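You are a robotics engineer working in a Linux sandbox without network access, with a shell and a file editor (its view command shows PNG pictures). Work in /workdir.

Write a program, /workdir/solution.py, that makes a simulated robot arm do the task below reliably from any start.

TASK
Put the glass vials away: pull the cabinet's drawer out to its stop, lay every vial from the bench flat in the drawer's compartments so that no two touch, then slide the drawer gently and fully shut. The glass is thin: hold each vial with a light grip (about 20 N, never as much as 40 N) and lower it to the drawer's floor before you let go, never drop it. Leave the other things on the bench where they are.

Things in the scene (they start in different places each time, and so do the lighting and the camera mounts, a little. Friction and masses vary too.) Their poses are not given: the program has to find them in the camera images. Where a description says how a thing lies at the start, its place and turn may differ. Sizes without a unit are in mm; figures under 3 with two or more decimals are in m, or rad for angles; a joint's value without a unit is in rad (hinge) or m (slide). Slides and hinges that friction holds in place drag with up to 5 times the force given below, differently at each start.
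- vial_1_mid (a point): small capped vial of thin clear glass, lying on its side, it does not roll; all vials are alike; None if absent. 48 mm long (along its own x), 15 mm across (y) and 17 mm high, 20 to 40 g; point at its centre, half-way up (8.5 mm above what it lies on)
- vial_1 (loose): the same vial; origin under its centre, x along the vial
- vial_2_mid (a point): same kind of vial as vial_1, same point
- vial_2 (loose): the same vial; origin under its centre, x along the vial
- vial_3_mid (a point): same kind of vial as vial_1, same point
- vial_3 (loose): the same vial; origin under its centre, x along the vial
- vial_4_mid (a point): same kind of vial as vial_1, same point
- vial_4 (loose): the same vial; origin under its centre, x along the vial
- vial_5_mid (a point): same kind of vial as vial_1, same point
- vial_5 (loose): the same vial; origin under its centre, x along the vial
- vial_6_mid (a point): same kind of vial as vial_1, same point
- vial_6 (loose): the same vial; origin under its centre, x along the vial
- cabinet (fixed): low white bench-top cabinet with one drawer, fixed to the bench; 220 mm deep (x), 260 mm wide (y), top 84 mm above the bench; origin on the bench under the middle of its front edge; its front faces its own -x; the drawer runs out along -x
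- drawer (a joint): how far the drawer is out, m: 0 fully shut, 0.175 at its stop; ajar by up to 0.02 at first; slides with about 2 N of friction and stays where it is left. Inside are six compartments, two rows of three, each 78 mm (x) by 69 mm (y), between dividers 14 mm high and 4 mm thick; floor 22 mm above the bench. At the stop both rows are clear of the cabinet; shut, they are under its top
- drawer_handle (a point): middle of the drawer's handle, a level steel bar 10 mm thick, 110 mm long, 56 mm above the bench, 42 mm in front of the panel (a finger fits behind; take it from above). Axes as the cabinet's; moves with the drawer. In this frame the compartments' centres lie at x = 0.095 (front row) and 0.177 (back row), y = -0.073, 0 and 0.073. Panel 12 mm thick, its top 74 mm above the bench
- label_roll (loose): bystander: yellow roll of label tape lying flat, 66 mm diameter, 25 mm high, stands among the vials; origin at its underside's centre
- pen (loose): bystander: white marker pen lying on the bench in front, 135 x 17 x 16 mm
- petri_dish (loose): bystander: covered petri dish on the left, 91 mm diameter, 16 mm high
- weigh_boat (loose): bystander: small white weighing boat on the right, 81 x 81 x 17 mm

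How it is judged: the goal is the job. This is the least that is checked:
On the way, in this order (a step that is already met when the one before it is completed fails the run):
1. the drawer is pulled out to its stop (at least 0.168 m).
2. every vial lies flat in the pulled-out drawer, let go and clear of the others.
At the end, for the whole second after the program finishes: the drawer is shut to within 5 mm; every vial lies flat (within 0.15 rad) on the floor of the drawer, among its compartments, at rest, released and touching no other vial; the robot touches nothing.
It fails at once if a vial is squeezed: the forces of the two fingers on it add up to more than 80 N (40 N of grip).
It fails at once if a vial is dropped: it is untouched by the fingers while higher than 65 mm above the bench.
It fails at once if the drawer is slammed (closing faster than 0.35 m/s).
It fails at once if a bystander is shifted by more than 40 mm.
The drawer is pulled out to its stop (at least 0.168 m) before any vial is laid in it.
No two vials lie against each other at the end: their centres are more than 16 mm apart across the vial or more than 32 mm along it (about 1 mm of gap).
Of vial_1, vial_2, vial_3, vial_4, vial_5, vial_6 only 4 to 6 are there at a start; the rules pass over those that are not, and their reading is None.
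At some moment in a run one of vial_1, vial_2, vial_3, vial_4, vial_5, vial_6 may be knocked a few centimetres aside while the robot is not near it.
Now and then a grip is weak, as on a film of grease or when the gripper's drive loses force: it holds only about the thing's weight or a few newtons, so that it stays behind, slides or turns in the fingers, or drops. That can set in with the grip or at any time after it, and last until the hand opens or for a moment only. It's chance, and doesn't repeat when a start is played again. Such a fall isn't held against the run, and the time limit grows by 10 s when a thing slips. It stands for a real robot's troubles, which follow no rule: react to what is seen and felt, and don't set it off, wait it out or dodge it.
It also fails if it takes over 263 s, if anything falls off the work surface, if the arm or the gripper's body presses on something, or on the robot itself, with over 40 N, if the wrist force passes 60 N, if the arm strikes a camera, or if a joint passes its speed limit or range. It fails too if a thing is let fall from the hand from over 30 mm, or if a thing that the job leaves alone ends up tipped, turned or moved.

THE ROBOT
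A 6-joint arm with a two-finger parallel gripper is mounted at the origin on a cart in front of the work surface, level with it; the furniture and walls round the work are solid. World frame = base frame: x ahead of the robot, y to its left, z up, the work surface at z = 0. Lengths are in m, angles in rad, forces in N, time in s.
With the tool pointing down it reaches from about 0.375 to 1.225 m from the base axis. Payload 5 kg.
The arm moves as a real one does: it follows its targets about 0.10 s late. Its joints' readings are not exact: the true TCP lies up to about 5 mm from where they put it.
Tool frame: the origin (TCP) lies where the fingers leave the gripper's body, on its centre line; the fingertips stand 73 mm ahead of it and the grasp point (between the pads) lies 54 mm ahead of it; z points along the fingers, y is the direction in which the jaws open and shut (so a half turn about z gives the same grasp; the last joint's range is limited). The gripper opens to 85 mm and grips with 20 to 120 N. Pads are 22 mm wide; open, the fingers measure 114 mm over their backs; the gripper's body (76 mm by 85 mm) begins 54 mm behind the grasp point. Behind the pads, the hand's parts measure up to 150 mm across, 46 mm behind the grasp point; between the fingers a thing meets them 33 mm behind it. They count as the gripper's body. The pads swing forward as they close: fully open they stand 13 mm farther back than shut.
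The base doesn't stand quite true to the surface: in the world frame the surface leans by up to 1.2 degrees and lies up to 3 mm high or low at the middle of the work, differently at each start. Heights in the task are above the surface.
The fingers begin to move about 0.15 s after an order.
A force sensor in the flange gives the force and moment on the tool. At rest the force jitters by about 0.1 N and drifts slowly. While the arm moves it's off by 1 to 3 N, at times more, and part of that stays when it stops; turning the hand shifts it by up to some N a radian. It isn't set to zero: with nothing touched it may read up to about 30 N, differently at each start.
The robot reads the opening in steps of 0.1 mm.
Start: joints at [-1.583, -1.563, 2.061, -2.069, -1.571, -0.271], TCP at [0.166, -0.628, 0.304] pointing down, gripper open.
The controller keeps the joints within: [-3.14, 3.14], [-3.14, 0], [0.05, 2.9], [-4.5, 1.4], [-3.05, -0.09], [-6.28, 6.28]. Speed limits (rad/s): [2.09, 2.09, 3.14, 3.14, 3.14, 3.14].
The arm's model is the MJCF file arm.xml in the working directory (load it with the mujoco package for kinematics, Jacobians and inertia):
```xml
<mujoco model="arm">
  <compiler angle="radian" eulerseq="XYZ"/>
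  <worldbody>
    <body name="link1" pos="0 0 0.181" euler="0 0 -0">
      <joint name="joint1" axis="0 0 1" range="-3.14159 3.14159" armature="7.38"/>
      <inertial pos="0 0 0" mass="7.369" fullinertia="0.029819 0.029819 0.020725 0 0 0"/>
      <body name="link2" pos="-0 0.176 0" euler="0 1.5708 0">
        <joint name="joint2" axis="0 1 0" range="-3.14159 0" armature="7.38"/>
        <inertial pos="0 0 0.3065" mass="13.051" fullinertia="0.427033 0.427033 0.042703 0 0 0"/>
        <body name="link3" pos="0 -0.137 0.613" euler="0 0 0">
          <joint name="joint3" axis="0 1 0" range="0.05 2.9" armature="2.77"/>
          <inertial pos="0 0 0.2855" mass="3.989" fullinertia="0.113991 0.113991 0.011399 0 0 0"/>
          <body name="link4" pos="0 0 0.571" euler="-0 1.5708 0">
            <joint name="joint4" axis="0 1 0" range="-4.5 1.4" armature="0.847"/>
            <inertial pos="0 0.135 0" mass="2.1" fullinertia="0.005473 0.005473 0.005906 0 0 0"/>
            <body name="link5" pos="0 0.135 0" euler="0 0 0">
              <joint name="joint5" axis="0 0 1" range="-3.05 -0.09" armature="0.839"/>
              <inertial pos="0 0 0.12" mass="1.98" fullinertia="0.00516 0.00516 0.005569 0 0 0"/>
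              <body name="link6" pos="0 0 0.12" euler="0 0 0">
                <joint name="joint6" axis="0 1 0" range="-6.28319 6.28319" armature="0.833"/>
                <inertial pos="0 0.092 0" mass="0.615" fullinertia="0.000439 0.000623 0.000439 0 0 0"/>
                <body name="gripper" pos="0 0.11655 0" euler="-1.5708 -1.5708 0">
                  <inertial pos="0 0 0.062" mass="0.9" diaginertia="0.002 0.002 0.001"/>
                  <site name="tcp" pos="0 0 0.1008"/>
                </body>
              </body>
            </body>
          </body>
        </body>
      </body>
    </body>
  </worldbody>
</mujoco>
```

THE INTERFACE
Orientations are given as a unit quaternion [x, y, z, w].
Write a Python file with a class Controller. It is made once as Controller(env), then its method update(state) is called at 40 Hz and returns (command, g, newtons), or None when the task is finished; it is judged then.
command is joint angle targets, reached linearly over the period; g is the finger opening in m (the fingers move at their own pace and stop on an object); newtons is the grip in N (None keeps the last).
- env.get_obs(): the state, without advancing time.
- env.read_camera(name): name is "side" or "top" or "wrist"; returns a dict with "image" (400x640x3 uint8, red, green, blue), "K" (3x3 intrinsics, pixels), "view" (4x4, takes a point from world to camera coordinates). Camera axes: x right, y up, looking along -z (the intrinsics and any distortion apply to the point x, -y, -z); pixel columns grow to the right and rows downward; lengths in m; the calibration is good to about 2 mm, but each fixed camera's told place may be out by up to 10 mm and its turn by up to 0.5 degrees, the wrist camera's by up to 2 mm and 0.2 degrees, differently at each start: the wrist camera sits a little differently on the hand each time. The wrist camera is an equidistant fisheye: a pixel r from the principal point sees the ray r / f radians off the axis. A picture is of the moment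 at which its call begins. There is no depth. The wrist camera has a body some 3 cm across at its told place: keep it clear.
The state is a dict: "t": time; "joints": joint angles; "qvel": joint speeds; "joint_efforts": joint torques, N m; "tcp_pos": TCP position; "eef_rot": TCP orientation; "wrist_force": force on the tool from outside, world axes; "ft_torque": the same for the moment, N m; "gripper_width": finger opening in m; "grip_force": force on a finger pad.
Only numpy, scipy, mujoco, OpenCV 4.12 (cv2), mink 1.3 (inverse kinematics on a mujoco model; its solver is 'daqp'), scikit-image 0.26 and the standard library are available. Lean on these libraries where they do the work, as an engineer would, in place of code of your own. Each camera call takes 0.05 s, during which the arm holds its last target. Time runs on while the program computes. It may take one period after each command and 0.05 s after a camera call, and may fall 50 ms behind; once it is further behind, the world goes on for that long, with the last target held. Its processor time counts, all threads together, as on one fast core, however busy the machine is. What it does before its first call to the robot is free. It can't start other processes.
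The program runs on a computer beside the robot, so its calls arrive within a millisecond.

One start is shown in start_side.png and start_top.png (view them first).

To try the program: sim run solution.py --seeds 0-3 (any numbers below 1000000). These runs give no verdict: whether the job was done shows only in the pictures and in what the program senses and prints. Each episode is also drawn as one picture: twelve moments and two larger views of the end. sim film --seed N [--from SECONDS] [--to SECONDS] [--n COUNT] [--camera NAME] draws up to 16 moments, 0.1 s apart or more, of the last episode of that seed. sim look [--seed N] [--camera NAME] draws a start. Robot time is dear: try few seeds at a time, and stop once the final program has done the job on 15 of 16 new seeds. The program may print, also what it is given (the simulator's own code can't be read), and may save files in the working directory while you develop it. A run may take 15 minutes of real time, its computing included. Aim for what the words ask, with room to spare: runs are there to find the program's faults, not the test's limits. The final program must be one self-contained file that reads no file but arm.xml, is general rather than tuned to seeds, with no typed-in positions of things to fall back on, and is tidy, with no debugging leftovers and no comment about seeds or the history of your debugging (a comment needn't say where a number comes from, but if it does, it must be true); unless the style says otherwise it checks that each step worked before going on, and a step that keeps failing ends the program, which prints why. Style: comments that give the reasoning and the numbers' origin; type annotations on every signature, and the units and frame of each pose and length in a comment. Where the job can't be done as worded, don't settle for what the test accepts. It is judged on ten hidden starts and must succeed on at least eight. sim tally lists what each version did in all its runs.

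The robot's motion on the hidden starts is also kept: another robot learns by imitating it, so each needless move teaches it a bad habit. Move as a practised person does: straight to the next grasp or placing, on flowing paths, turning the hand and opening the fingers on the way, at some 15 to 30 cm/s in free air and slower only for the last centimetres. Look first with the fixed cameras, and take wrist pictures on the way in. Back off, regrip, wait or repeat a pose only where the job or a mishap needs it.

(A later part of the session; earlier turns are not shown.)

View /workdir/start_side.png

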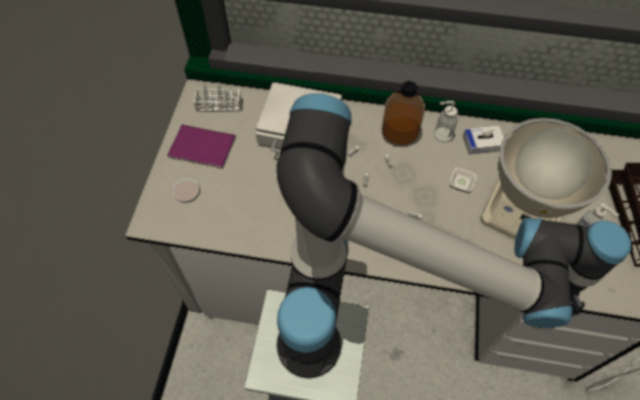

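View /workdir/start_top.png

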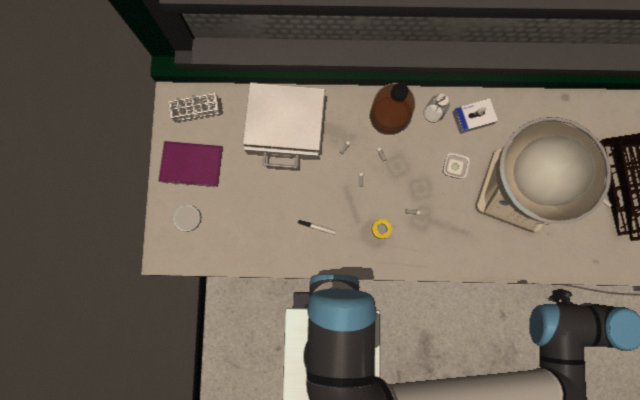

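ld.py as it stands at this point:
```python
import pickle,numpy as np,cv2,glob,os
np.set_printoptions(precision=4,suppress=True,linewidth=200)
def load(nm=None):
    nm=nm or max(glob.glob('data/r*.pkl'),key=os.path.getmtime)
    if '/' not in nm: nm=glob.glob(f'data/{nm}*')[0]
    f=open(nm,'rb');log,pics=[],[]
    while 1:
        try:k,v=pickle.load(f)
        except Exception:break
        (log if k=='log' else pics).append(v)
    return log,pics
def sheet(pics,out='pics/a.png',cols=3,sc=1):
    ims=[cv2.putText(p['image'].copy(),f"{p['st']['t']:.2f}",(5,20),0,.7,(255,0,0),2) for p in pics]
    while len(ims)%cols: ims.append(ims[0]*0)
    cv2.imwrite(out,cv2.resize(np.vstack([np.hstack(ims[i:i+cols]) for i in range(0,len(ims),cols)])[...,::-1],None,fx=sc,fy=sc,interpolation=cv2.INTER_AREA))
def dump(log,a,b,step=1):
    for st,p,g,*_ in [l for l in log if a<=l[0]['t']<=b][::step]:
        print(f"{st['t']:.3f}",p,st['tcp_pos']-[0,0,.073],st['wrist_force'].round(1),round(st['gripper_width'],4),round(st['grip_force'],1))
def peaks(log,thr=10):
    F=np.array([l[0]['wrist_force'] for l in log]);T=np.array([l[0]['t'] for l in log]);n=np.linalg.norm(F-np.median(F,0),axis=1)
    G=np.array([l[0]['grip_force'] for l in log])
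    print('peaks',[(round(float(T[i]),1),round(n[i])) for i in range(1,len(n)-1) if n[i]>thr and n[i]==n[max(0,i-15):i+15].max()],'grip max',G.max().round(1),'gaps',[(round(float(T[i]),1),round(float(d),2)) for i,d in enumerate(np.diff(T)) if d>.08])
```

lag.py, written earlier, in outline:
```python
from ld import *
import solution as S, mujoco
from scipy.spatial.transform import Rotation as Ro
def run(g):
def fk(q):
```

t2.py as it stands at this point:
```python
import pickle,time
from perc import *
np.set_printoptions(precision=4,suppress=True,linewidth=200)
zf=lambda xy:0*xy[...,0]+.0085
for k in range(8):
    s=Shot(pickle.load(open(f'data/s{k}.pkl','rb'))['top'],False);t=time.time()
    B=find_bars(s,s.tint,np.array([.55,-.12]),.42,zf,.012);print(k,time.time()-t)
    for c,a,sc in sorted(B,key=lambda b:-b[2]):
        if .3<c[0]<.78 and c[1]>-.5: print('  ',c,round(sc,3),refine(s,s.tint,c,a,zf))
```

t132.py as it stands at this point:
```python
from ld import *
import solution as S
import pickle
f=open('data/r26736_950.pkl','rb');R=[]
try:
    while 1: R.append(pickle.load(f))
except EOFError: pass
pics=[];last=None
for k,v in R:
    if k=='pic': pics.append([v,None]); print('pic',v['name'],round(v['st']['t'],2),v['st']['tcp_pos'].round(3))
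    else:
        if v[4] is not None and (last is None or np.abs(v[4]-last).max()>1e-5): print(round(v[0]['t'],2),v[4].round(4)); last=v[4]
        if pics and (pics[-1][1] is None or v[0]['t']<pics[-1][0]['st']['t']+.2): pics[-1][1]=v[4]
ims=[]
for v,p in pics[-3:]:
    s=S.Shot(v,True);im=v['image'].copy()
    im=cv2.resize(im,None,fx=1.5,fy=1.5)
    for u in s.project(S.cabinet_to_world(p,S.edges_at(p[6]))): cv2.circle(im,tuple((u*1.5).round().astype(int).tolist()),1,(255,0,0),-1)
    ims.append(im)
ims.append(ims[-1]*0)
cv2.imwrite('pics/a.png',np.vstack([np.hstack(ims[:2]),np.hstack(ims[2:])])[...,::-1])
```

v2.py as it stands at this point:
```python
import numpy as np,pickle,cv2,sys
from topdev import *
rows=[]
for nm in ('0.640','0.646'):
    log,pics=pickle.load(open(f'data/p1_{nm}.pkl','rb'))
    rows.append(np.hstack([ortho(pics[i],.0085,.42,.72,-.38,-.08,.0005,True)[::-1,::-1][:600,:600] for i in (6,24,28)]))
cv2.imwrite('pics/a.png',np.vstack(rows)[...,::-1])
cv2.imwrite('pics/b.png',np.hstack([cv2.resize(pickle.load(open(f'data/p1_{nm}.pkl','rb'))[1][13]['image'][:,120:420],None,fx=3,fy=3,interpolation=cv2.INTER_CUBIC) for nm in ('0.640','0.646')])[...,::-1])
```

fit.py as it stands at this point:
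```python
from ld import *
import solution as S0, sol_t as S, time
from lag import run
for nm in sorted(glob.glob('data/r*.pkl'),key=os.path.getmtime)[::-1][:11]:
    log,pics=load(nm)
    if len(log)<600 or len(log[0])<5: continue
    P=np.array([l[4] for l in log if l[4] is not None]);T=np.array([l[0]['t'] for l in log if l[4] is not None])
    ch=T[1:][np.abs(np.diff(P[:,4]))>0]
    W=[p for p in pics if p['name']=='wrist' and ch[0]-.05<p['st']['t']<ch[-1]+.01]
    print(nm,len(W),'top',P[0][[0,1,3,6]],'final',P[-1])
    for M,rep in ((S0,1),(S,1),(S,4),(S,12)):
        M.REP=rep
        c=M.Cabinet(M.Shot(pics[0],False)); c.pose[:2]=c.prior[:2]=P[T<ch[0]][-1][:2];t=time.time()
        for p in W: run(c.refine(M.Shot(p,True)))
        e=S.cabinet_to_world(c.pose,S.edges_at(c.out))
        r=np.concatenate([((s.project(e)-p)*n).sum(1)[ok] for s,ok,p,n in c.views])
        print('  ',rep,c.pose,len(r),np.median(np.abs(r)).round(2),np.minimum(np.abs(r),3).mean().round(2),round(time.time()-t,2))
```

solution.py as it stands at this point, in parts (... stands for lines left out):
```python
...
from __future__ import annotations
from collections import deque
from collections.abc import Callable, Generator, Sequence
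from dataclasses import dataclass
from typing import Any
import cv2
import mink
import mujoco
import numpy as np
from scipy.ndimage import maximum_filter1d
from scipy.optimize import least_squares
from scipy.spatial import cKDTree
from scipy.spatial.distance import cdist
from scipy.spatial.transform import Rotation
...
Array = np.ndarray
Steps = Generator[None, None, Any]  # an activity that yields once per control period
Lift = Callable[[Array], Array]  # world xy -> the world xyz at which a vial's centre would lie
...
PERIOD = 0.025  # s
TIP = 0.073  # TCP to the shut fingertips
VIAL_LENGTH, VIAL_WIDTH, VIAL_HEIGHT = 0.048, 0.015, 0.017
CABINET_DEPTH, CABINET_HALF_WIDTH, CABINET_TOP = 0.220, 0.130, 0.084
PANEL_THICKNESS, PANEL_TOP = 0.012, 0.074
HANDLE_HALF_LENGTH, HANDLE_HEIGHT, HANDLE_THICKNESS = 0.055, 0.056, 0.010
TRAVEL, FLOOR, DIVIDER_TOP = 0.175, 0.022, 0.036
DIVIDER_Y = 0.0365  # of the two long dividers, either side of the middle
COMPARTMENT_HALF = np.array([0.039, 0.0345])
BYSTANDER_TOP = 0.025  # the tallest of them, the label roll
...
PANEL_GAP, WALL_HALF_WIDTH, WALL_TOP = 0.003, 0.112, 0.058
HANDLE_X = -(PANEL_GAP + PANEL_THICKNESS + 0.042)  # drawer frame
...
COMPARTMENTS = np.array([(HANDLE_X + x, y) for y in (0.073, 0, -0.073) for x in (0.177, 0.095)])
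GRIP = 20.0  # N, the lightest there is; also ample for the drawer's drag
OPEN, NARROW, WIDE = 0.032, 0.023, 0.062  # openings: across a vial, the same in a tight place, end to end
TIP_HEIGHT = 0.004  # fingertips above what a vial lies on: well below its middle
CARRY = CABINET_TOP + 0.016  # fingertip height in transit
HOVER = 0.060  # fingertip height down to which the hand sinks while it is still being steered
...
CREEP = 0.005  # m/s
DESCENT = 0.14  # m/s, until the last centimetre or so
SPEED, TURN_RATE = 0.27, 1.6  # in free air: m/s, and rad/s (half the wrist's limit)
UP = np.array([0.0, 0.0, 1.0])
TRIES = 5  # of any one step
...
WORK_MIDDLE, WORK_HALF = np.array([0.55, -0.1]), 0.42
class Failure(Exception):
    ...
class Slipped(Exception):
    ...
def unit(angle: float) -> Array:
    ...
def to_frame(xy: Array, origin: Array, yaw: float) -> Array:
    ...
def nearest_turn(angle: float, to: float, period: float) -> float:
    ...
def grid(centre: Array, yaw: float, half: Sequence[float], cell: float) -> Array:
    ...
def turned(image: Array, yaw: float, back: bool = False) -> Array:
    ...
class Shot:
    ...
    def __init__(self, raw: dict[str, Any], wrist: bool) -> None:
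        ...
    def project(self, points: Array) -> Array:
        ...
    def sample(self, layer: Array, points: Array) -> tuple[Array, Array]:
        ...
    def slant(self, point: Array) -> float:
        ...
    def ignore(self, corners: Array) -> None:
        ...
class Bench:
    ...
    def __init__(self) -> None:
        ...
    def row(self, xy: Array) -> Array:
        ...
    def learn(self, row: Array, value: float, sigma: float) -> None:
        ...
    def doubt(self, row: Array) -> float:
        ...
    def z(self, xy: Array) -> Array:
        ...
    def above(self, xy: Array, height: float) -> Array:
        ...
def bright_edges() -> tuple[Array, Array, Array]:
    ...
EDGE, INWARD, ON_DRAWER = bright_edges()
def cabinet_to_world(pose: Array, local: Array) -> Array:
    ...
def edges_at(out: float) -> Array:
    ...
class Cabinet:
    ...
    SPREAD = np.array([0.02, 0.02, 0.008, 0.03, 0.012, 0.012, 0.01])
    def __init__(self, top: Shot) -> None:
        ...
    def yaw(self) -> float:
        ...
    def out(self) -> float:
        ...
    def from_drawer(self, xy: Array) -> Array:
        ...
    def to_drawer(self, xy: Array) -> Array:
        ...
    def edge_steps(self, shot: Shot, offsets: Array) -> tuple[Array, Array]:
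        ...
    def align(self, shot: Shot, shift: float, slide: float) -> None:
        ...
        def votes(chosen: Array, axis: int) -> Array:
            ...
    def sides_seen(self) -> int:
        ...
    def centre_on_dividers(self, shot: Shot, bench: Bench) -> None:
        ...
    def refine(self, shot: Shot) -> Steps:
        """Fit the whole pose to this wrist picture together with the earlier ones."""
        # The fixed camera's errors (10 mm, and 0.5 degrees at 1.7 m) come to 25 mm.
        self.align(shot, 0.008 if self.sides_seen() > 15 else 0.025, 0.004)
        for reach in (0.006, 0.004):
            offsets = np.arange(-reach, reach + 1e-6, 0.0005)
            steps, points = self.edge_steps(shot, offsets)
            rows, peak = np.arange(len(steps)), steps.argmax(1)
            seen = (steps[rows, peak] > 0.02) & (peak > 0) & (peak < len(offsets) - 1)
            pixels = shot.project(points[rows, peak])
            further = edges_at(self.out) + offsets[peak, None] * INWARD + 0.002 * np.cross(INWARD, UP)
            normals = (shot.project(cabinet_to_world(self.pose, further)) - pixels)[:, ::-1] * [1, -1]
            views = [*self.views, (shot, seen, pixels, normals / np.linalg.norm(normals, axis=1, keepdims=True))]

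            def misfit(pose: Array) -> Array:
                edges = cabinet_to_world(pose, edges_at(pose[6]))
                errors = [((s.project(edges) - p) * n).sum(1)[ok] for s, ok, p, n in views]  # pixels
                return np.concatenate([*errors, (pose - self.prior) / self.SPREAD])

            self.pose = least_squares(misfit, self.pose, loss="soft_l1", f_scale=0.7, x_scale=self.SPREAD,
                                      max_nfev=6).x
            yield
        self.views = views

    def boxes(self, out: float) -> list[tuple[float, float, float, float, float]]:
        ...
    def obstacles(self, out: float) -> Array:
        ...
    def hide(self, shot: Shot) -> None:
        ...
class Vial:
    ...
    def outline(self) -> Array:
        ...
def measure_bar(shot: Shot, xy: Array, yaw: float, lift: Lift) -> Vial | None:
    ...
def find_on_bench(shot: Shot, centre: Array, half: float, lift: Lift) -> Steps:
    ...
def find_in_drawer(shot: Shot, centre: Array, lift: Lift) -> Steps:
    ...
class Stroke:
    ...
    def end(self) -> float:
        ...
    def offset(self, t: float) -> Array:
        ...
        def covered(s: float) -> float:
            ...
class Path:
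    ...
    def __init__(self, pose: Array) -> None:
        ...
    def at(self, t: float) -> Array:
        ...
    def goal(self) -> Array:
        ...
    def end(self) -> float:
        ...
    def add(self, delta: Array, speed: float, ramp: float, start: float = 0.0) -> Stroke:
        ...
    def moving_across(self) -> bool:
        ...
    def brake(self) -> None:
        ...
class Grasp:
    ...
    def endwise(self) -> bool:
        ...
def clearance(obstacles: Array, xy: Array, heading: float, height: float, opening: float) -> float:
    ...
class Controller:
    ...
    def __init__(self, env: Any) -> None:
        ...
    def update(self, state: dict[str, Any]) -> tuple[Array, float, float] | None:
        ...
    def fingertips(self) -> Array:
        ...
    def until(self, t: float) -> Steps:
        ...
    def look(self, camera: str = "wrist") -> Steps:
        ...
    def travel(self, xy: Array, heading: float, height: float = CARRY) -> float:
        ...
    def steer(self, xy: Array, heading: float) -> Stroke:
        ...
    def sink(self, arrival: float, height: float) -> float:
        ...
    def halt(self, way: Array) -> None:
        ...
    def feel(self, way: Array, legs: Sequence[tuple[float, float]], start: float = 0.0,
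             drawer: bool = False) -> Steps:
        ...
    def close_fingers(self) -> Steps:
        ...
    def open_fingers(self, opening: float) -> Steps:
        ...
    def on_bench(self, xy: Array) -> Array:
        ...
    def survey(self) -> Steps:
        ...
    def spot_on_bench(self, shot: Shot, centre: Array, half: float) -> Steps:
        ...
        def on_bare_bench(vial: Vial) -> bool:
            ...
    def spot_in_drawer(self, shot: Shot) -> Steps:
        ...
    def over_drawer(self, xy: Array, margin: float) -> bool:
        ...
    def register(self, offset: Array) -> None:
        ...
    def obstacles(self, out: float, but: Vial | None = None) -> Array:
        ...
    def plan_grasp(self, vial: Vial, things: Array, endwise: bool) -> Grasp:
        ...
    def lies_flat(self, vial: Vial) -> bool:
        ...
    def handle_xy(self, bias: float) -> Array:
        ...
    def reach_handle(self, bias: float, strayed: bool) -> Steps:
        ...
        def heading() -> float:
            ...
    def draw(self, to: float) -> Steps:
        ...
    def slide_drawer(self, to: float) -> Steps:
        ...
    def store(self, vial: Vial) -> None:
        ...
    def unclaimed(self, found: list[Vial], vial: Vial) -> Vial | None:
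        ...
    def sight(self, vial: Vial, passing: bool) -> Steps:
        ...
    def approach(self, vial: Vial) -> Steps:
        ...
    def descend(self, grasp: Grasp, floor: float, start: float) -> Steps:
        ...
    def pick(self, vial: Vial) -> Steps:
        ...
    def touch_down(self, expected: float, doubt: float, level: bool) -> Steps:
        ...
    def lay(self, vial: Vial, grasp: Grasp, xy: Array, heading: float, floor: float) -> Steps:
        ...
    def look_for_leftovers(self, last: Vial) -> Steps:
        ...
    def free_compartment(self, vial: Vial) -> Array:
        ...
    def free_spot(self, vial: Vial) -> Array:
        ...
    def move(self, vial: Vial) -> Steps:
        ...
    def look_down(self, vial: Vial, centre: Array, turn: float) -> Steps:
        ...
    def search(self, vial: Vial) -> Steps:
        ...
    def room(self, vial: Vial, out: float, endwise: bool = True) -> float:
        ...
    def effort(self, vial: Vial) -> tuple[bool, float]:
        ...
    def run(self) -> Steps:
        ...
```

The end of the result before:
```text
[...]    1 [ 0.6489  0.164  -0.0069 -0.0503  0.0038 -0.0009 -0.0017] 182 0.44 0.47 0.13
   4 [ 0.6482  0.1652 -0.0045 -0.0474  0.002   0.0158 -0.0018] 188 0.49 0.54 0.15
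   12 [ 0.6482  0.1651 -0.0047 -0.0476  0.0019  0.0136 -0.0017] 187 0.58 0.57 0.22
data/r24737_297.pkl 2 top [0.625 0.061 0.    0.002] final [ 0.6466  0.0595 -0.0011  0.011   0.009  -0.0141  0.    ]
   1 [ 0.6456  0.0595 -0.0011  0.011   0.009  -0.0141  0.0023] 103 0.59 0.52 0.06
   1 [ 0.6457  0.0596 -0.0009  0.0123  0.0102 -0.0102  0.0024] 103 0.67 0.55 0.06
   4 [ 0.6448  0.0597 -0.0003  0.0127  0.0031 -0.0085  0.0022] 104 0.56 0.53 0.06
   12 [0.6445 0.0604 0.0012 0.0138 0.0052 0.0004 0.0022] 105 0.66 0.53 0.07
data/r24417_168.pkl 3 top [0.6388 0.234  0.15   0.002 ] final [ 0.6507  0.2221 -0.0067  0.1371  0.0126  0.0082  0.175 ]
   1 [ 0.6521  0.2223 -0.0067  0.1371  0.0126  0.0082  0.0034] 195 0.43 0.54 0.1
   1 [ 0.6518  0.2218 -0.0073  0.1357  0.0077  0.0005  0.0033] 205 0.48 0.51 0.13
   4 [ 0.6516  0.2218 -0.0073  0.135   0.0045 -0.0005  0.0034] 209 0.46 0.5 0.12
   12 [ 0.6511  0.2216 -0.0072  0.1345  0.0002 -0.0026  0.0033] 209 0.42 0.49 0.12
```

```bash
cd /workdir && cat > t2.py <<'EOF'
from ld import *
import sol_t as S
from lag import run
log,pics=load('r26736_950');S.REP=4
W=pics[-3:]
c=S.Cabinet(S.Shot(pics[0],False)); c.pose[:2]=c.prior[:2]=[.6049,.1173]
for p in W: run(c.refine(S.Shot(p,True))); print(c.pose)
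ims=[]
for p,(s,ok,px,n) in zip(W,c.views):
    im=cv2.resize(p['image'],None,fx=2.5,fy=2.5,interpolation=cv2.INTER_CUBIC)
    e=s.project(S.cabinet_to_world(c.pose,S.edges_at(c.out)))
    r=((e-px)*n).sum(1); print([ (int(o.sum()),np.median(x[o]).round(1) if o.any() else None) for x,o in zip(r.reshape(6,24),ok.reshape(6,24))])
    for u in e: cv2.circle(im,tuple(((u+.5)*2.5).round().astype(int).tolist()),2,(255,0,0),-1)
    for u in px[ok]: cv2.circle(im,tuple(((u+.5)*2.5).round().astype(int).tolist()),2,(0,200,0),-1)
    ims.append(im)
cv2.imwrite('pics/a.png',np.vstack([np.hstack([ims[0][350:950,700:1600],ims[1][350:950,100:1000]]),np.hstack([ims[2][100:700,0:900],ims[2][400:1000,0:900]])])[...,::-1])
# each view alone
for p in W+pics[4:6]:
    c=S.Cabinet(S.Shot(pics[0],False)); c.pose[:2]=c.prior[:2]=[.6049,.1173]
    for k in range(3): c.views=[]; run(c.refine(S.Shot(p,True)))
    print(c.pose,c.views[0][1].sum())
EOF
python t2.py
```

View /workdir/pics/a.png

```text
[ 0.5935  0.1116  0.0038  0.1294 -0.0007 -0.0063  0.0107]
[ 0.5954  0.1136  0.0032  0.1204 -0.0018 -0.0015  0.0118]
[ 0.5946  0.1139  0.0053  0.1223 -0.0161  0.0039  0.0121]
[(18, np.float64(2.5)), (0, None), (9, np.float64(0.7)), (0, None), (12, np.float64(2.2)), (18, np.float64(0.3))]
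[(12, np.float64(0.5)), (0, None), (24, np.float64(0.6)), (0, None), (6, np.float64(-0.5)), (8, np.float64(-0.1))]
[(15, np.float64(-1.2)), (10, np.float64(0.3)), (15, np.float64(-0.4)), (7, np.float64(-0.5)), (11, np.float64(-1.6)), (13, np.float64(-0.3))]
[ 0.5936  0.1124  0.0031  0.1264 -0.0008 -0.0054  0.0106] 55
[ 0.5974  0.114  -0.0015  0.1204 -0.0007 -0.0014  0.013 ] 50
[0.5982 0.1139 0.001  0.1255 0.0021 0.0043 0.0133] 75
[ 0.5985  0.1195 -0.0052  0.1162  0.0025  0.0031  0.0153] 39
[ 0.5992  0.1189 -0.0032  0.1149  0.0032  0.0086  0.0149] 40
```

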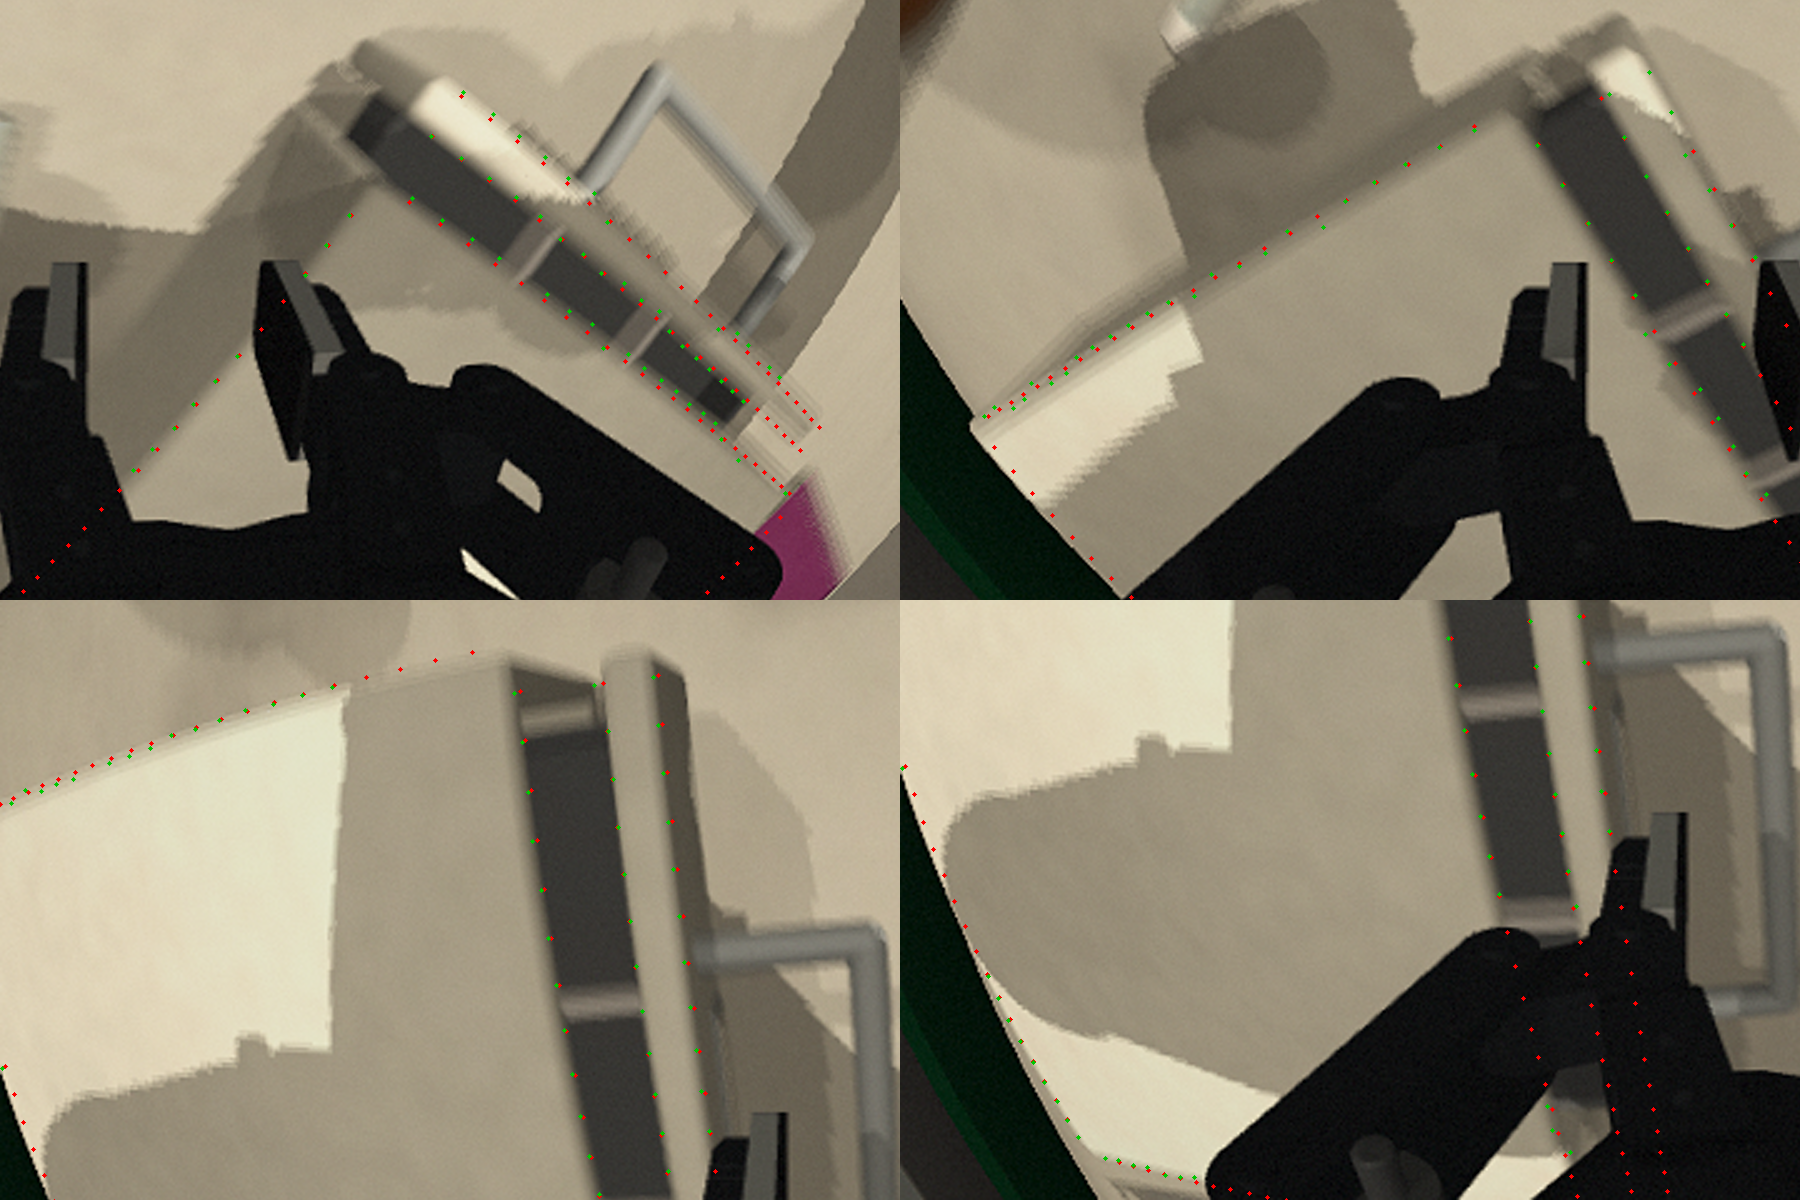

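```bash
cd /workdir && python -c "
from ld import *
log,pics=load('r26736_950');dump(log,7.0,9.0,2);print();dump(log,12.0,13.9,3)
"; sim film --seed 132 --from 6.5 --to 13.6 --n 12 --camera wrist
```

```text
7.000 [ 0.6884 -0.0656  0.012  -2.7148] [ 0.6883 -0.0656  0.0125] [ 6.9 -1.7  0.1] 0.023 0.0
7.050 [ 0.6884 -0.0656  0.0118 -2.7148] [ 0.6883 -0.0656  0.0123] [ 7.2 -1.8 -0.1] 0.023 0.0
7.100 [ 0.6884 -0.0656  0.0115 -2.7148] [ 0.6884 -0.0656  0.0121] [ 6.8 -1.9 -0. ] 0.023 0.0
7.150 [ 0.6884 -0.0656  0.0113 -2.7148] [ 0.6884 -0.0656  0.0118] [ 7.4 -1.9  0.2] 0.023 0.0
7.200 [ 0.6884 -0.0656  0.011  -2.7148] [ 0.6884 -0.0656  0.0116] [ 7.6 -2.3  0.3] 0.023 0.0
7.250 [ 0.6884 -0.0656  0.0108 -2.7148] [ 0.6884 -0.0656  0.0113] [ 7.2 -2.1  0.5] 0.023 0.0
7.300 [ 0.6884 -0.0656  0.0105 -2.7148] [ 0.6884 -0.0656  0.0111] [ 7.3 -2.3  0.3] 0.023 0.0
7.350 [ 0.6884 -0.0656  0.0103 -2.7148] [ 0.6884 -0.0656  0.0108] [ 7.2 -2.4  0.1] 0.023 0.0
7.400 [ 0.6884 -0.0656  0.01   -2.7148] [ 0.6884 -0.0656  0.0106] [ 7.1 -2.3  0.8] 0.023 0.0
7.450 [ 0.6884 -0.0656  0.0098 -2.7148] [ 0.6884 -0.0656  0.0104] [ 7.6 -2.9  1. ] 0.023 0.0
7.500 [ 0.6884 -0.0656  0.0095 -2.7148] [ 0.6885 -0.0657  0.0102] [ 7.4 -3.3  1.3] 0.023 0.0
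7.550 [ 0.6884 -0.0656  0.0093 -2.7148] [ 0.6885 -0.0657  0.01  ] [ 7.4 -4.2  1.8] 0.023 0.0
7.600 [ 0.6884 -0.0656  0.009  -2.7148] [ 0.6885 -0.0658  0.0098] [ 7.6 -4.4  2.4] 0.023 0.0
7.650 [ 0.6884 -0.0656  0.0088 -2.7148] [ 0.6886 -0.0658  0.0096] [ 7.7 -5.1  2.6] 0.023 0.0
7.700 [ 0.6884 -0.0656  0.0085 -2.7148] [ 0.6886 -0.0658  0.0094] [ 8.  -5.8  2.8] 0.023 0.0
7.750 [ 0.6884 -0.0656  0.0083 -2.7148] [ 0.6887 -0.0659  0.0091] [ 8.3 -6.2  3.8] 0.023 0.0
7.800 [ 0.6884 -0.0656  0.008  -2.7148] [ 0.6887 -0.0659  0.0089] [ 8.1 -7.1  3.4] 0.023 0.0
7.850 [ 0.6884 -0.0656  0.0078 -2.7148] [ 0.6888 -0.066   0.0088] [ 7.6 -7.6  4.2] 0.023 0.0
7.900 [ 0.6884 -0.0656  0.0075 -2.7148] [ 0.6888 -0.066   0.0086] [ 7.7 -8.3  4.9] 0.023 0.0
7.950 [ 0.6884 -0.0656  0.0073 -2.7148] [ 0.6889 -0.0661  0.0084] [ 8.5 -8.8  4.8] 0.023 0.0
8.000 [ 0.6884 -0.0656  0.0084 -2.7148] [ 0.6889 -0.0661  0.0082] [ 8.7 -9.5  5. ] 0.023 0.0
8.050 [ 0.6884 -0.0656  0.0086 -2.7148] [ 0.6888 -0.0661  0.0084] [ 7.6 -7.9  1.8] 0.023 0.0
8.100 [ 0.6884 -0.0656  0.0099 -2.7148] [ 0.6887 -0.0661  0.0087] [ 8.2 -7.7  1.4] 0.023 0.0
8.150 [ 0.6884 -0.0656  0.0113 -2.7148] [ 0.6886 -0.066   0.009 ] [ 8.  -5.5  0.5] 0.023 0.0
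8.200 [ 0.6884 -0.0656  0.0122 -2.7148] [ 0.6885 -0.0658  0.0098] [ 7.4 -2.5 -0.3] 0.023 0.0
8.250 [ 0.6884 -0.0656  0.0123 -2.7148] [ 0.6884 -0.0657  0.0109] [ 7.4 -2.  -0.3] 0.0171 0.0
8.300 [ 0.6884 -0.0656  0.0123 -2.7148] [ 0.6884 -0.0657  0.0118] [ 7.  -1.8 -0.8] 0.0142 26.2
8.350 [ 0.6884 -0.0656  0.0123 -2.7148] [ 0.6884 -0.0656  0.0122] [ 7.3 -2.1 -0.9] 0.0142 26.2
8.400 [ 0.6884 -0.0656  0.0125 -2.7148] [ 0.6884 -0.0656  0.0123] [ 7.7 -1.4 -0.9] 0.0142 26.2
8.450 [ 0.6884 -0.0656  0.0136 -2.7148] [ 0.6884 -0.0656  0.0123] [ 7.6 -1.7 -0.9] 0.0142 26.2
8.500 [ 0.6884 -0.0656  0.0164 -2.7148] [ 0.6883 -0.0656  0.0126] [ 7.5 -1.6 -1.4] 0.0142 26.2
8.550 [ 0.6884 -0.0656  0.0214 -2.7148] [ 0.6883 -0.0656  0.0136] [ 7.  -2.  -1.5] 0.0142 26.2
8.600 [ 0.6884 -0.0656  0.0286 -2.7148] [ 0.6882 -0.0656  0.0161] [ 7.4 -1.8 -2.2] 0.0142 26.2
8.650 [ 0.6884 -0.0657  0.0375 -2.7148] [ 0.6881 -0.0656  0.0205] [ 6.6 -1.8 -1.9] 0.0142 26.2
8.700 [ 0.6884 -0.0658  0.0473 -2.7148] [ 0.6881 -0.0656  0.027 ] [ 7.2 -2.  -2.1] 0.0142 26.2
8.750 [ 0.6884 -0.0661  0.0573 -2.7148] [ 0.6882 -0.0656  0.0352] [ 6.9 -1.2 -2. ] 0.0142 26.2
8.800 [ 0.6884 -0.0666  0.0673 -2.7148] [ 0.6882 -0.0658  0.0446] [ 5.9 -1.3 -2.1] 0.0143 23.1
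8.850 [ 0.6884 -0.0674  0.0773 -2.7148] [ 0.6884 -0.0661  0.0545] [ 6.4 -2.1 -1.2] 0.0143 22.5
8.900 [ 0.6884 -0.0684  0.0868 -2.7148] [ 0.6884 -0.0666  0.0645] [ 6.  -1.5 -0.6] 0.0143 22.3
8.950 [ 0.6884 -0.0696  0.0951 -2.7148] [ 0.6885 -0.0673  0.0744] [ 7.1 -1.8 -0.6] 0.0143 22.3
9.000 [ 0.6884 -0.0709  0.1014 -2.7148] [ 0.6885 -0.0682  0.084 ] [ 7.  -1.5 -0.5] 0.0143 22.3

12.000 [ 0.6884 -0.0806  0.0184 -2.7148] [ 0.6884 -0.0806  0.0195] [ 6.9 -1.4 -0.5] 0.0143 22.3
12.075 [ 0.6884 -0.0806  0.0176 -2.7148] [ 0.6884 -0.0806  0.0187] [ 7.1 -1.6 -0.8] 0.0143 22.3
12.150 [ 0.6884 -0.0806  0.0169 -2.7148] [ 0.6884 -0.0806  0.018 ] [ 7.  -1.6 -0.3] 0.0143 22.3
12.225 [ 0.6884 -0.0806  0.0161 -2.7148] [ 0.6884 -0.0806  0.0172] [ 6.7 -2.  -0.6] 0.0143 22.3
12.300 [ 0.6884 -0.0806  0.0154 -2.7148] [ 0.6884 -0.0806  0.0165] [ 7.  -2.  -0.4] 0.0143 22.3
12.375 [ 0.6884 -0.0806  0.0146 -2.7148] [ 0.6884 -0.0806  0.0157] [ 6.9 -1.8 -0.3] 0.0143 22.3
12.450 [ 0.6884 -0.0806  0.0139 -2.7148] [ 0.6884 -0.0806  0.015 ] [ 6.7 -1.4  0. ] 0.0143 22.3
12.525 [ 0.6884 -0.0806  0.0131 -2.7148] [ 0.6884 -0.0806  0.0142] [ 6.7 -1.8 -0.5] 0.0143 22.3
12.600 [ 0.6884 -0.0806  0.0124 -2.7148] [ 0.6884 -0.0806  0.0135] [ 7.2 -2.1 -0. ] 0.0143 22.3
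12.675 [ 0.6884 -0.0806  0.0116 -2.7148] [ 0.6884 -0.0806  0.0127] [ 6.6 -1.6 -0.1] 0.0143 22.3
12.750 [ 0.6884 -0.0806  0.0109 -2.7148] [ 0.6884 -0.0806  0.012 ] [ 7.1 -1.9 -0.2] 0.0143 22.3
12.825 [ 0.6884 -0.0806  0.0101 -2.7148] [ 0.6884 -0.0806  0.0113] [ 6.7 -1.7  2.3] 0.0143 22.8
12.900 [ 0.6884 -0.0806  0.0094 -2.7148] [ 0.6885 -0.0806  0.0106] [ 7.1 -1.7  2.8] 0.0143 22.5
12.975 [ 0.6884 -0.0806  0.0086 -2.7148] [ 0.6885 -0.0806  0.0099] [ 6.6 -1.8  2.6] 0.0143 22.3
13.050 [ 0.6884 -0.0806  0.0079 -2.7148] [ 0.6885 -0.0806  0.0091] [ 6.6 -1.7  2.2] 0.0143 22.3
13.125 [ 0.6884 -0.0806  0.0071 -2.7148] [ 0.6885 -0.0806  0.0084] [ 7.1 -1.7  2.4] 0.0144 22.2
13.200 [ 0.6884 -0.0806  0.0064 -2.7148] [ 0.6885 -0.0806  0.0077] [ 6.6 -1.4  2.5] 0.0144 22.3
13.275 [ 0.6884 -0.0806  0.0056 -2.7148] [ 0.6885 -0.0806  0.0069] [ 6.4 -1.3  2.3] 0.0144 22.3
13.350 [ 0.6884 -0.0806  0.0049 -2.7148] [ 0.6885 -0.0806  0.0062] [ 6.7 -1.9  2.4] 0.0144 22.3
13.425 [ 0.6884 -0.0806  0.0041 -2.7148] [ 0.6885 -0.0806  0.0054] [ 7.1 -1.7  2.4] 0.0144 22.3
13.500 [ 0.6884 -0.0806  0.0034 -2.7148] [ 0.6885 -0.0806  0.0047] [ 6.8 -1.7  2.1] 0.0144 22.3
13.575 [ 0.6884 -0.0806  0.0043 -2.7148] [ 0.6887 -0.0807  0.0041] [ 6.6 -1.  11.9] 0.0145 25.0
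13.650 [ 0.6884 -0.0806  0.0043 -2.7148] [ 0.6886 -0.0807  0.0044] [ 7.1 -1.3 -0.6] 0.0145 16.8
13.725 [ 0.6884 -0.0806  0.0043 -2.7148] [ 0.6884 -0.0806  0.0043] [ 6.7 -1.  -0.4] 0.0145 17.0
13.800 [ 0.6884 -0.0806  0.0043 -2.7148] [ 0.6884 -0.0806  0.0043] [ 7.  -1.1 -0.4] 0.0226 0.0
13.875 [ 0.6884 -0.0806  0.0056 -2.7148] [ 0.6884 -0.0806  0.0043] [ 7.  -1.2  0. ] 0.023 0.0
picture: /workdir/pics/part_2_132.png
```

```bash
cd /workdir && python - <<'EOF'
s=open('sol_t.py').read()
a='''        pixels = shot.project(points[rows, peak])
        further = edges_at(self.out) + offsets[peak, None] * INWARD + 0.002 * np.cross(INWARD, UP)
'''
b='''        where = offsets[peak]
        if CEN:
            for _ in range(2):
                fine = where[:, None] + np.arange(-CEN, CEN+1) * 0.0005
                pts = cabinet_to_world(self.pose, edges_at(self.out)[:, None] + fine[..., None] * INWARD[:, None])
                shade, _ = shot.sample(shot.shade, pts)
                rise = np.gradient(np.exp(shade), axis=1).clip(0) ** POW + 1e-6
                where = np.average(fine, axis=1, weights=rise)
        found = edges_at(self.out) + where[:, None] * INWARD
        pixels = shot.project(cabinet_to_world(self.pose, found))
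        further = found + 0.002 * np.cross(INWARD, UP)
'''
assert a in s
open('sol_t.py','w').write(s.replace(a,b))
s=open('fit.py').read()
s=s.replace("for M,rep in ((S0,1),(S,1),(S,4),(S,12)):","for M,rep,cen,pw in ((S,4,0,1),(S,4,7,1),(S,4,7,2),(S,1,7,2)):").replace("M.REP=rep","M.REP=rep;M.CEN=cen;M.POW=pw").replace("print('  ',rep,","print('  ',rep,cen,pw,")
s=s.replace("    print(nm,len(W)","""    o=np.array([l[4][6] for l in log if l[4] is not None]);X=np.array([l[0]['tcp_pos'] for l in log if l[4] is not None]);PL=None
    print(nm,len(W)""")
open('fit.py','w').write(s)
EOF
python fit.py
```

```text
data/r26736_951.pkl 2 top [ 0.6826  0.0892 -0.1     0.011 ] final [ 0.6848  0.0738 -0.0015 -0.0753 -0.0059  0.0081  0.    ]
   4 0 1 [ 0.6821  0.0768 -0.0021 -0.0769 -0.0042  0.0029  0.0119] 105 0.69 0.9 0.1
   4 7 1 [ 0.6835  0.0775 -0.0033 -0.0772 -0.0054  0.002   0.0126] 106 0.52 0.78 0.13
   4 7 2 [ 0.6831  0.0774 -0.003  -0.0771 -0.0064  0.0021  0.0125] 105 0.52 0.77 0.13
   1 7 2 [ 0.6827  0.0769 -0.0037 -0.0769 -0.0129 -0.0039  0.0126] 109 0.56 0.72 0.14
data/r26736_950.pkl 3 top [0.6093 0.1093 0.125  0.014 ] final [ 0.5917  0.1129  0.0071  0.1268 -0.0407 -0.0015  0.1653]
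   4 0 1 [ 0.5942  0.1136  0.0059  0.1225 -0.0177  0.0031  0.0119] 175 1.33 1.29 0.2
   4 7 1 [ 0.5961  0.1146  0.0038  0.1243 -0.0096 -0.0014  0.0137] 180 1.09 1.25 0.21
   4 7 2 [ 0.5949  0.1146  0.0054  0.1253 -0.0186  0.0025  0.0133] 177 0.98 1.19 0.22
   1 7 2 [ 0.5931  0.1146  0.0064  0.1265 -0.0361  0.0025  0.013 ] 165 1.02 1.2 0.18
data/r26501_837.pkl 3 top [0.6546 0.1747 0.025  0.008 ] final [ 0.6606  0.1628 -0.0055  0.0361  0.0109  0.013   0.    ]
   4 0 1 [ 0.6599  0.1657 -0.0054  0.0362  0.0095  0.0132  0.011 ] 203 0.38 0.55 0.21
   4 7 1 [ 0.6603  0.1659 -0.005   0.0359  0.0072  0.0101  0.0114] 204 0.41 0.6 0.19
   4 7 2 [ 0.6602  0.1658 -0.005   0.036   0.0076  0.012   0.0113] 203 0.4 0.55 0.19
   1 7 2 [ 0.6604  0.1658 -0.0053  0.036   0.0093  0.0117  0.0113] 202 0.39 0.56 0.19
data/r26501_838.pkl 3 top [ 0.649  0.15  -0.075  0.008] final [ 0.6565  0.1515 -0.0016 -0.0711  0.022  -0.0033  0.    ]
   4 0 1 [ 0.657   0.1545 -0.0012 -0.071   0.0193 -0.0026  0.0087] 170 0.38 0.52 0.18
   4 7 1 [ 0.6576  0.1549 -0.0006 -0.0733  0.0188 -0.0079  0.0094] 167 0.57 0.67 0.2
   4 7 2 [ 0.6574  0.1548 -0.0007 -0.0732  0.0188 -0.0074  0.0091] 168 0.47 0.59 0.2
   1 7 2 [ 0.6578  0.1547 -0.0011 -0.0736  0.0217 -0.0092  0.0092] 169 0.45 0.59 0.21
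data/r26042_686.pkl 2 top [ 0.6296  0.0941 -0.05    0.003 ] final [ 0.6269  0.0883 -0.0019 -0.0579 -0.0029  0.0123  0.    ]
   4 0 1 [ 0.6254  0.0908 -0.0029 -0.0596 -0.0036  0.0031  0.0028] 98 0.5 0.54 0.11
   4 7 1 [ 0.6269  0.0909 -0.003  -0.0597 -0.0013  0.001   0.0038] 100 0.46 0.7 0.12
   4 7 2 [ 0.6265  0.0907 -0.003  -0.0597 -0.0044  0.001   0.0036] 101 0.5 0.67 0.13
   1 7 2 [ 0.627   0.0892 -0.0055 -0.0625 -0.0074 -0.0178  0.0038] 103 0.55 0.69 0.12
data/r25841_656.pkl 3 top [0.694 0.05  0.    0.017] final [ 0.6953  0.0512 -0.0034 -0.0153 -0.013   0.0058  0.    ]
   4 0 1 [ 0.6925  0.05   -0.0031 -0.0183 -0.0084  0.0029  0.0168] 176 0.25 0.41 0.16
   4 7 1 [ 0.694   0.0507 -0.0046 -0.0173 -0.0157  0.0019  0.0174] 178 0.63 0.73 0.2
   4 7 2 [ 0.6938  0.0504 -0.0041 -0.0176 -0.0127  0.0017  0.0174] 177 0.56 0.64 0.25
   1 7 2 [ 0.6914  0.0513 -0.0045 -0.0101 -0.0448  0.0124  0.0177] 176 0.5 0.56 0.25
data/r25186_450.pkl 3 top [0.694 0.05  0.    0.017] final [ 0.6944  0.0354 -0.0033 -0.0161 -0.0191  0.0049  0.175 ]
   4 0 1 [ 0.6919  0.05   -0.003  -0.0153 -0.0118  0.0063  0.0166] 177 0.12 0.39 0.17
   4 7 1 [ 0.6933  0.0511 -0.0043 -0.0167 -0.0203  0.0026  0.0174] 179 0.63 0.74 0.25
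   4 7 2 [ 0.6928  0.0509 -0.0038 -0.0166 -0.0208  0.0033  0.0174] 178 0.54 0.63 0.29
   1 7 2 [ 0.6911  0.052  -0.0042 -0.0143 -0.0447  0.0064  0.0177] 178 0.51 0.6 0.24
data/r24915_326.pkl 3 top [ 0.6198  0.1548 -0.1     0.007 ] final [ 0.6348  0.15   -0.0057 -0.0996 -0.0033 -0.0042  0.    ]
   4 0 1 [ 0.6332  0.1502 -0.0057 -0.0994 -0.0025 -0.0038  0.0096] 182 0.47 0.56 0.17
   4 7 1 [ 0.6344  0.1504 -0.0056 -0.1012 -0.0017 -0.0078  0.0104] 181 0.67 0.76 0.2
   4 7 2 [ 0.6342  0.1501 -0.0054 -0.1015 -0.0015 -0.0075  0.0104] 182 0.57 0.74 0.21
   1 7 2 [ 0.6346  0.1489 -0.0077 -0.1029 -0.0036 -0.0239  0.0105] 175 0.62 0.74 0.21
data/r24915_325.pkl 3 top [ 0.6451  0.1654 -0.05   -0.001 ] final [ 0.6504  0.1648 -0.0053 -0.0474  0.0056  0.0123  0.    ]
   4 0 1 [ 0.6482  0.1652 -0.0045 -0.0474  0.002   0.0158 -0.0018] 188 0.49 0.54 0.19
   4 7 1 [ 0.6489  0.1652 -0.0043 -0.0479  0.0022  0.0117 -0.0012] 184 0.49 0.64 0.25
   4 7 2 [ 0.6486  0.1651 -0.0044 -0.0478  0.0021  0.0127 -0.0014] 186 0.45 0.55 0.21
   1 7 2 [ 0.6496  0.1641 -0.0067 -0.0499  0.0051 -0.0016 -0.0013] 182 0.5 0.57 0.2
data/r24737_297.pkl 2 top [0.625 0.061 0.    0.002] final [ 0.6466  0.0595 -0.0011  0.011   0.009  -0.0141  0.    ]
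   4 0 1 [ 0.6448  0.0597 -0.0003  0.0127  0.0031 -0.0085  0.0022] 104 0.56 0.53 0.11
   4 7 1 [ 0.6455  0.0598  0.0001  0.0136  0.0032 -0.0092  0.003 ] 105 0.47 0.71 0.13
   4 7 2 [ 0.6452  0.0602  0.0009  0.0141  0.0037 -0.0044  0.0029] 104 0.41 0.63 0.12
   1 7 2 [ 0.6446  0.0599  0.0012  0.0179 -0.0007 -0.0024  0.0031] 107 0.53 0.8 0.11
data/r24417_168.pkl 3 top [0.6388 0.234  0.15   0.002 ] final [ 0.6507  0.2221 -0.0067  0.1371  0.0126  0.0082  0.175 ]
   4 0 1 [ 0.6516  0.2218 -0.0073  0.135   0.0045 -0.0005  0.0034] 209 0.46 0.5 0.18
   4 7 1 [ 0.6525  0.2226 -0.0066  0.1374  0.0089  0.0079  0.004 ] 202 0.76 0.81 0.19
   4 7 2 [ 0.6521  0.2223 -0.0066  0.1371  0.0055  0.0057  0.004 ] 199 0.63 0.69 0.2
   1 7 2 [ 0.6524  0.2218 -0.0075  0.1345  0.0045 -0.0027  0.004 ] 211 0.63 0.66 0.21
```

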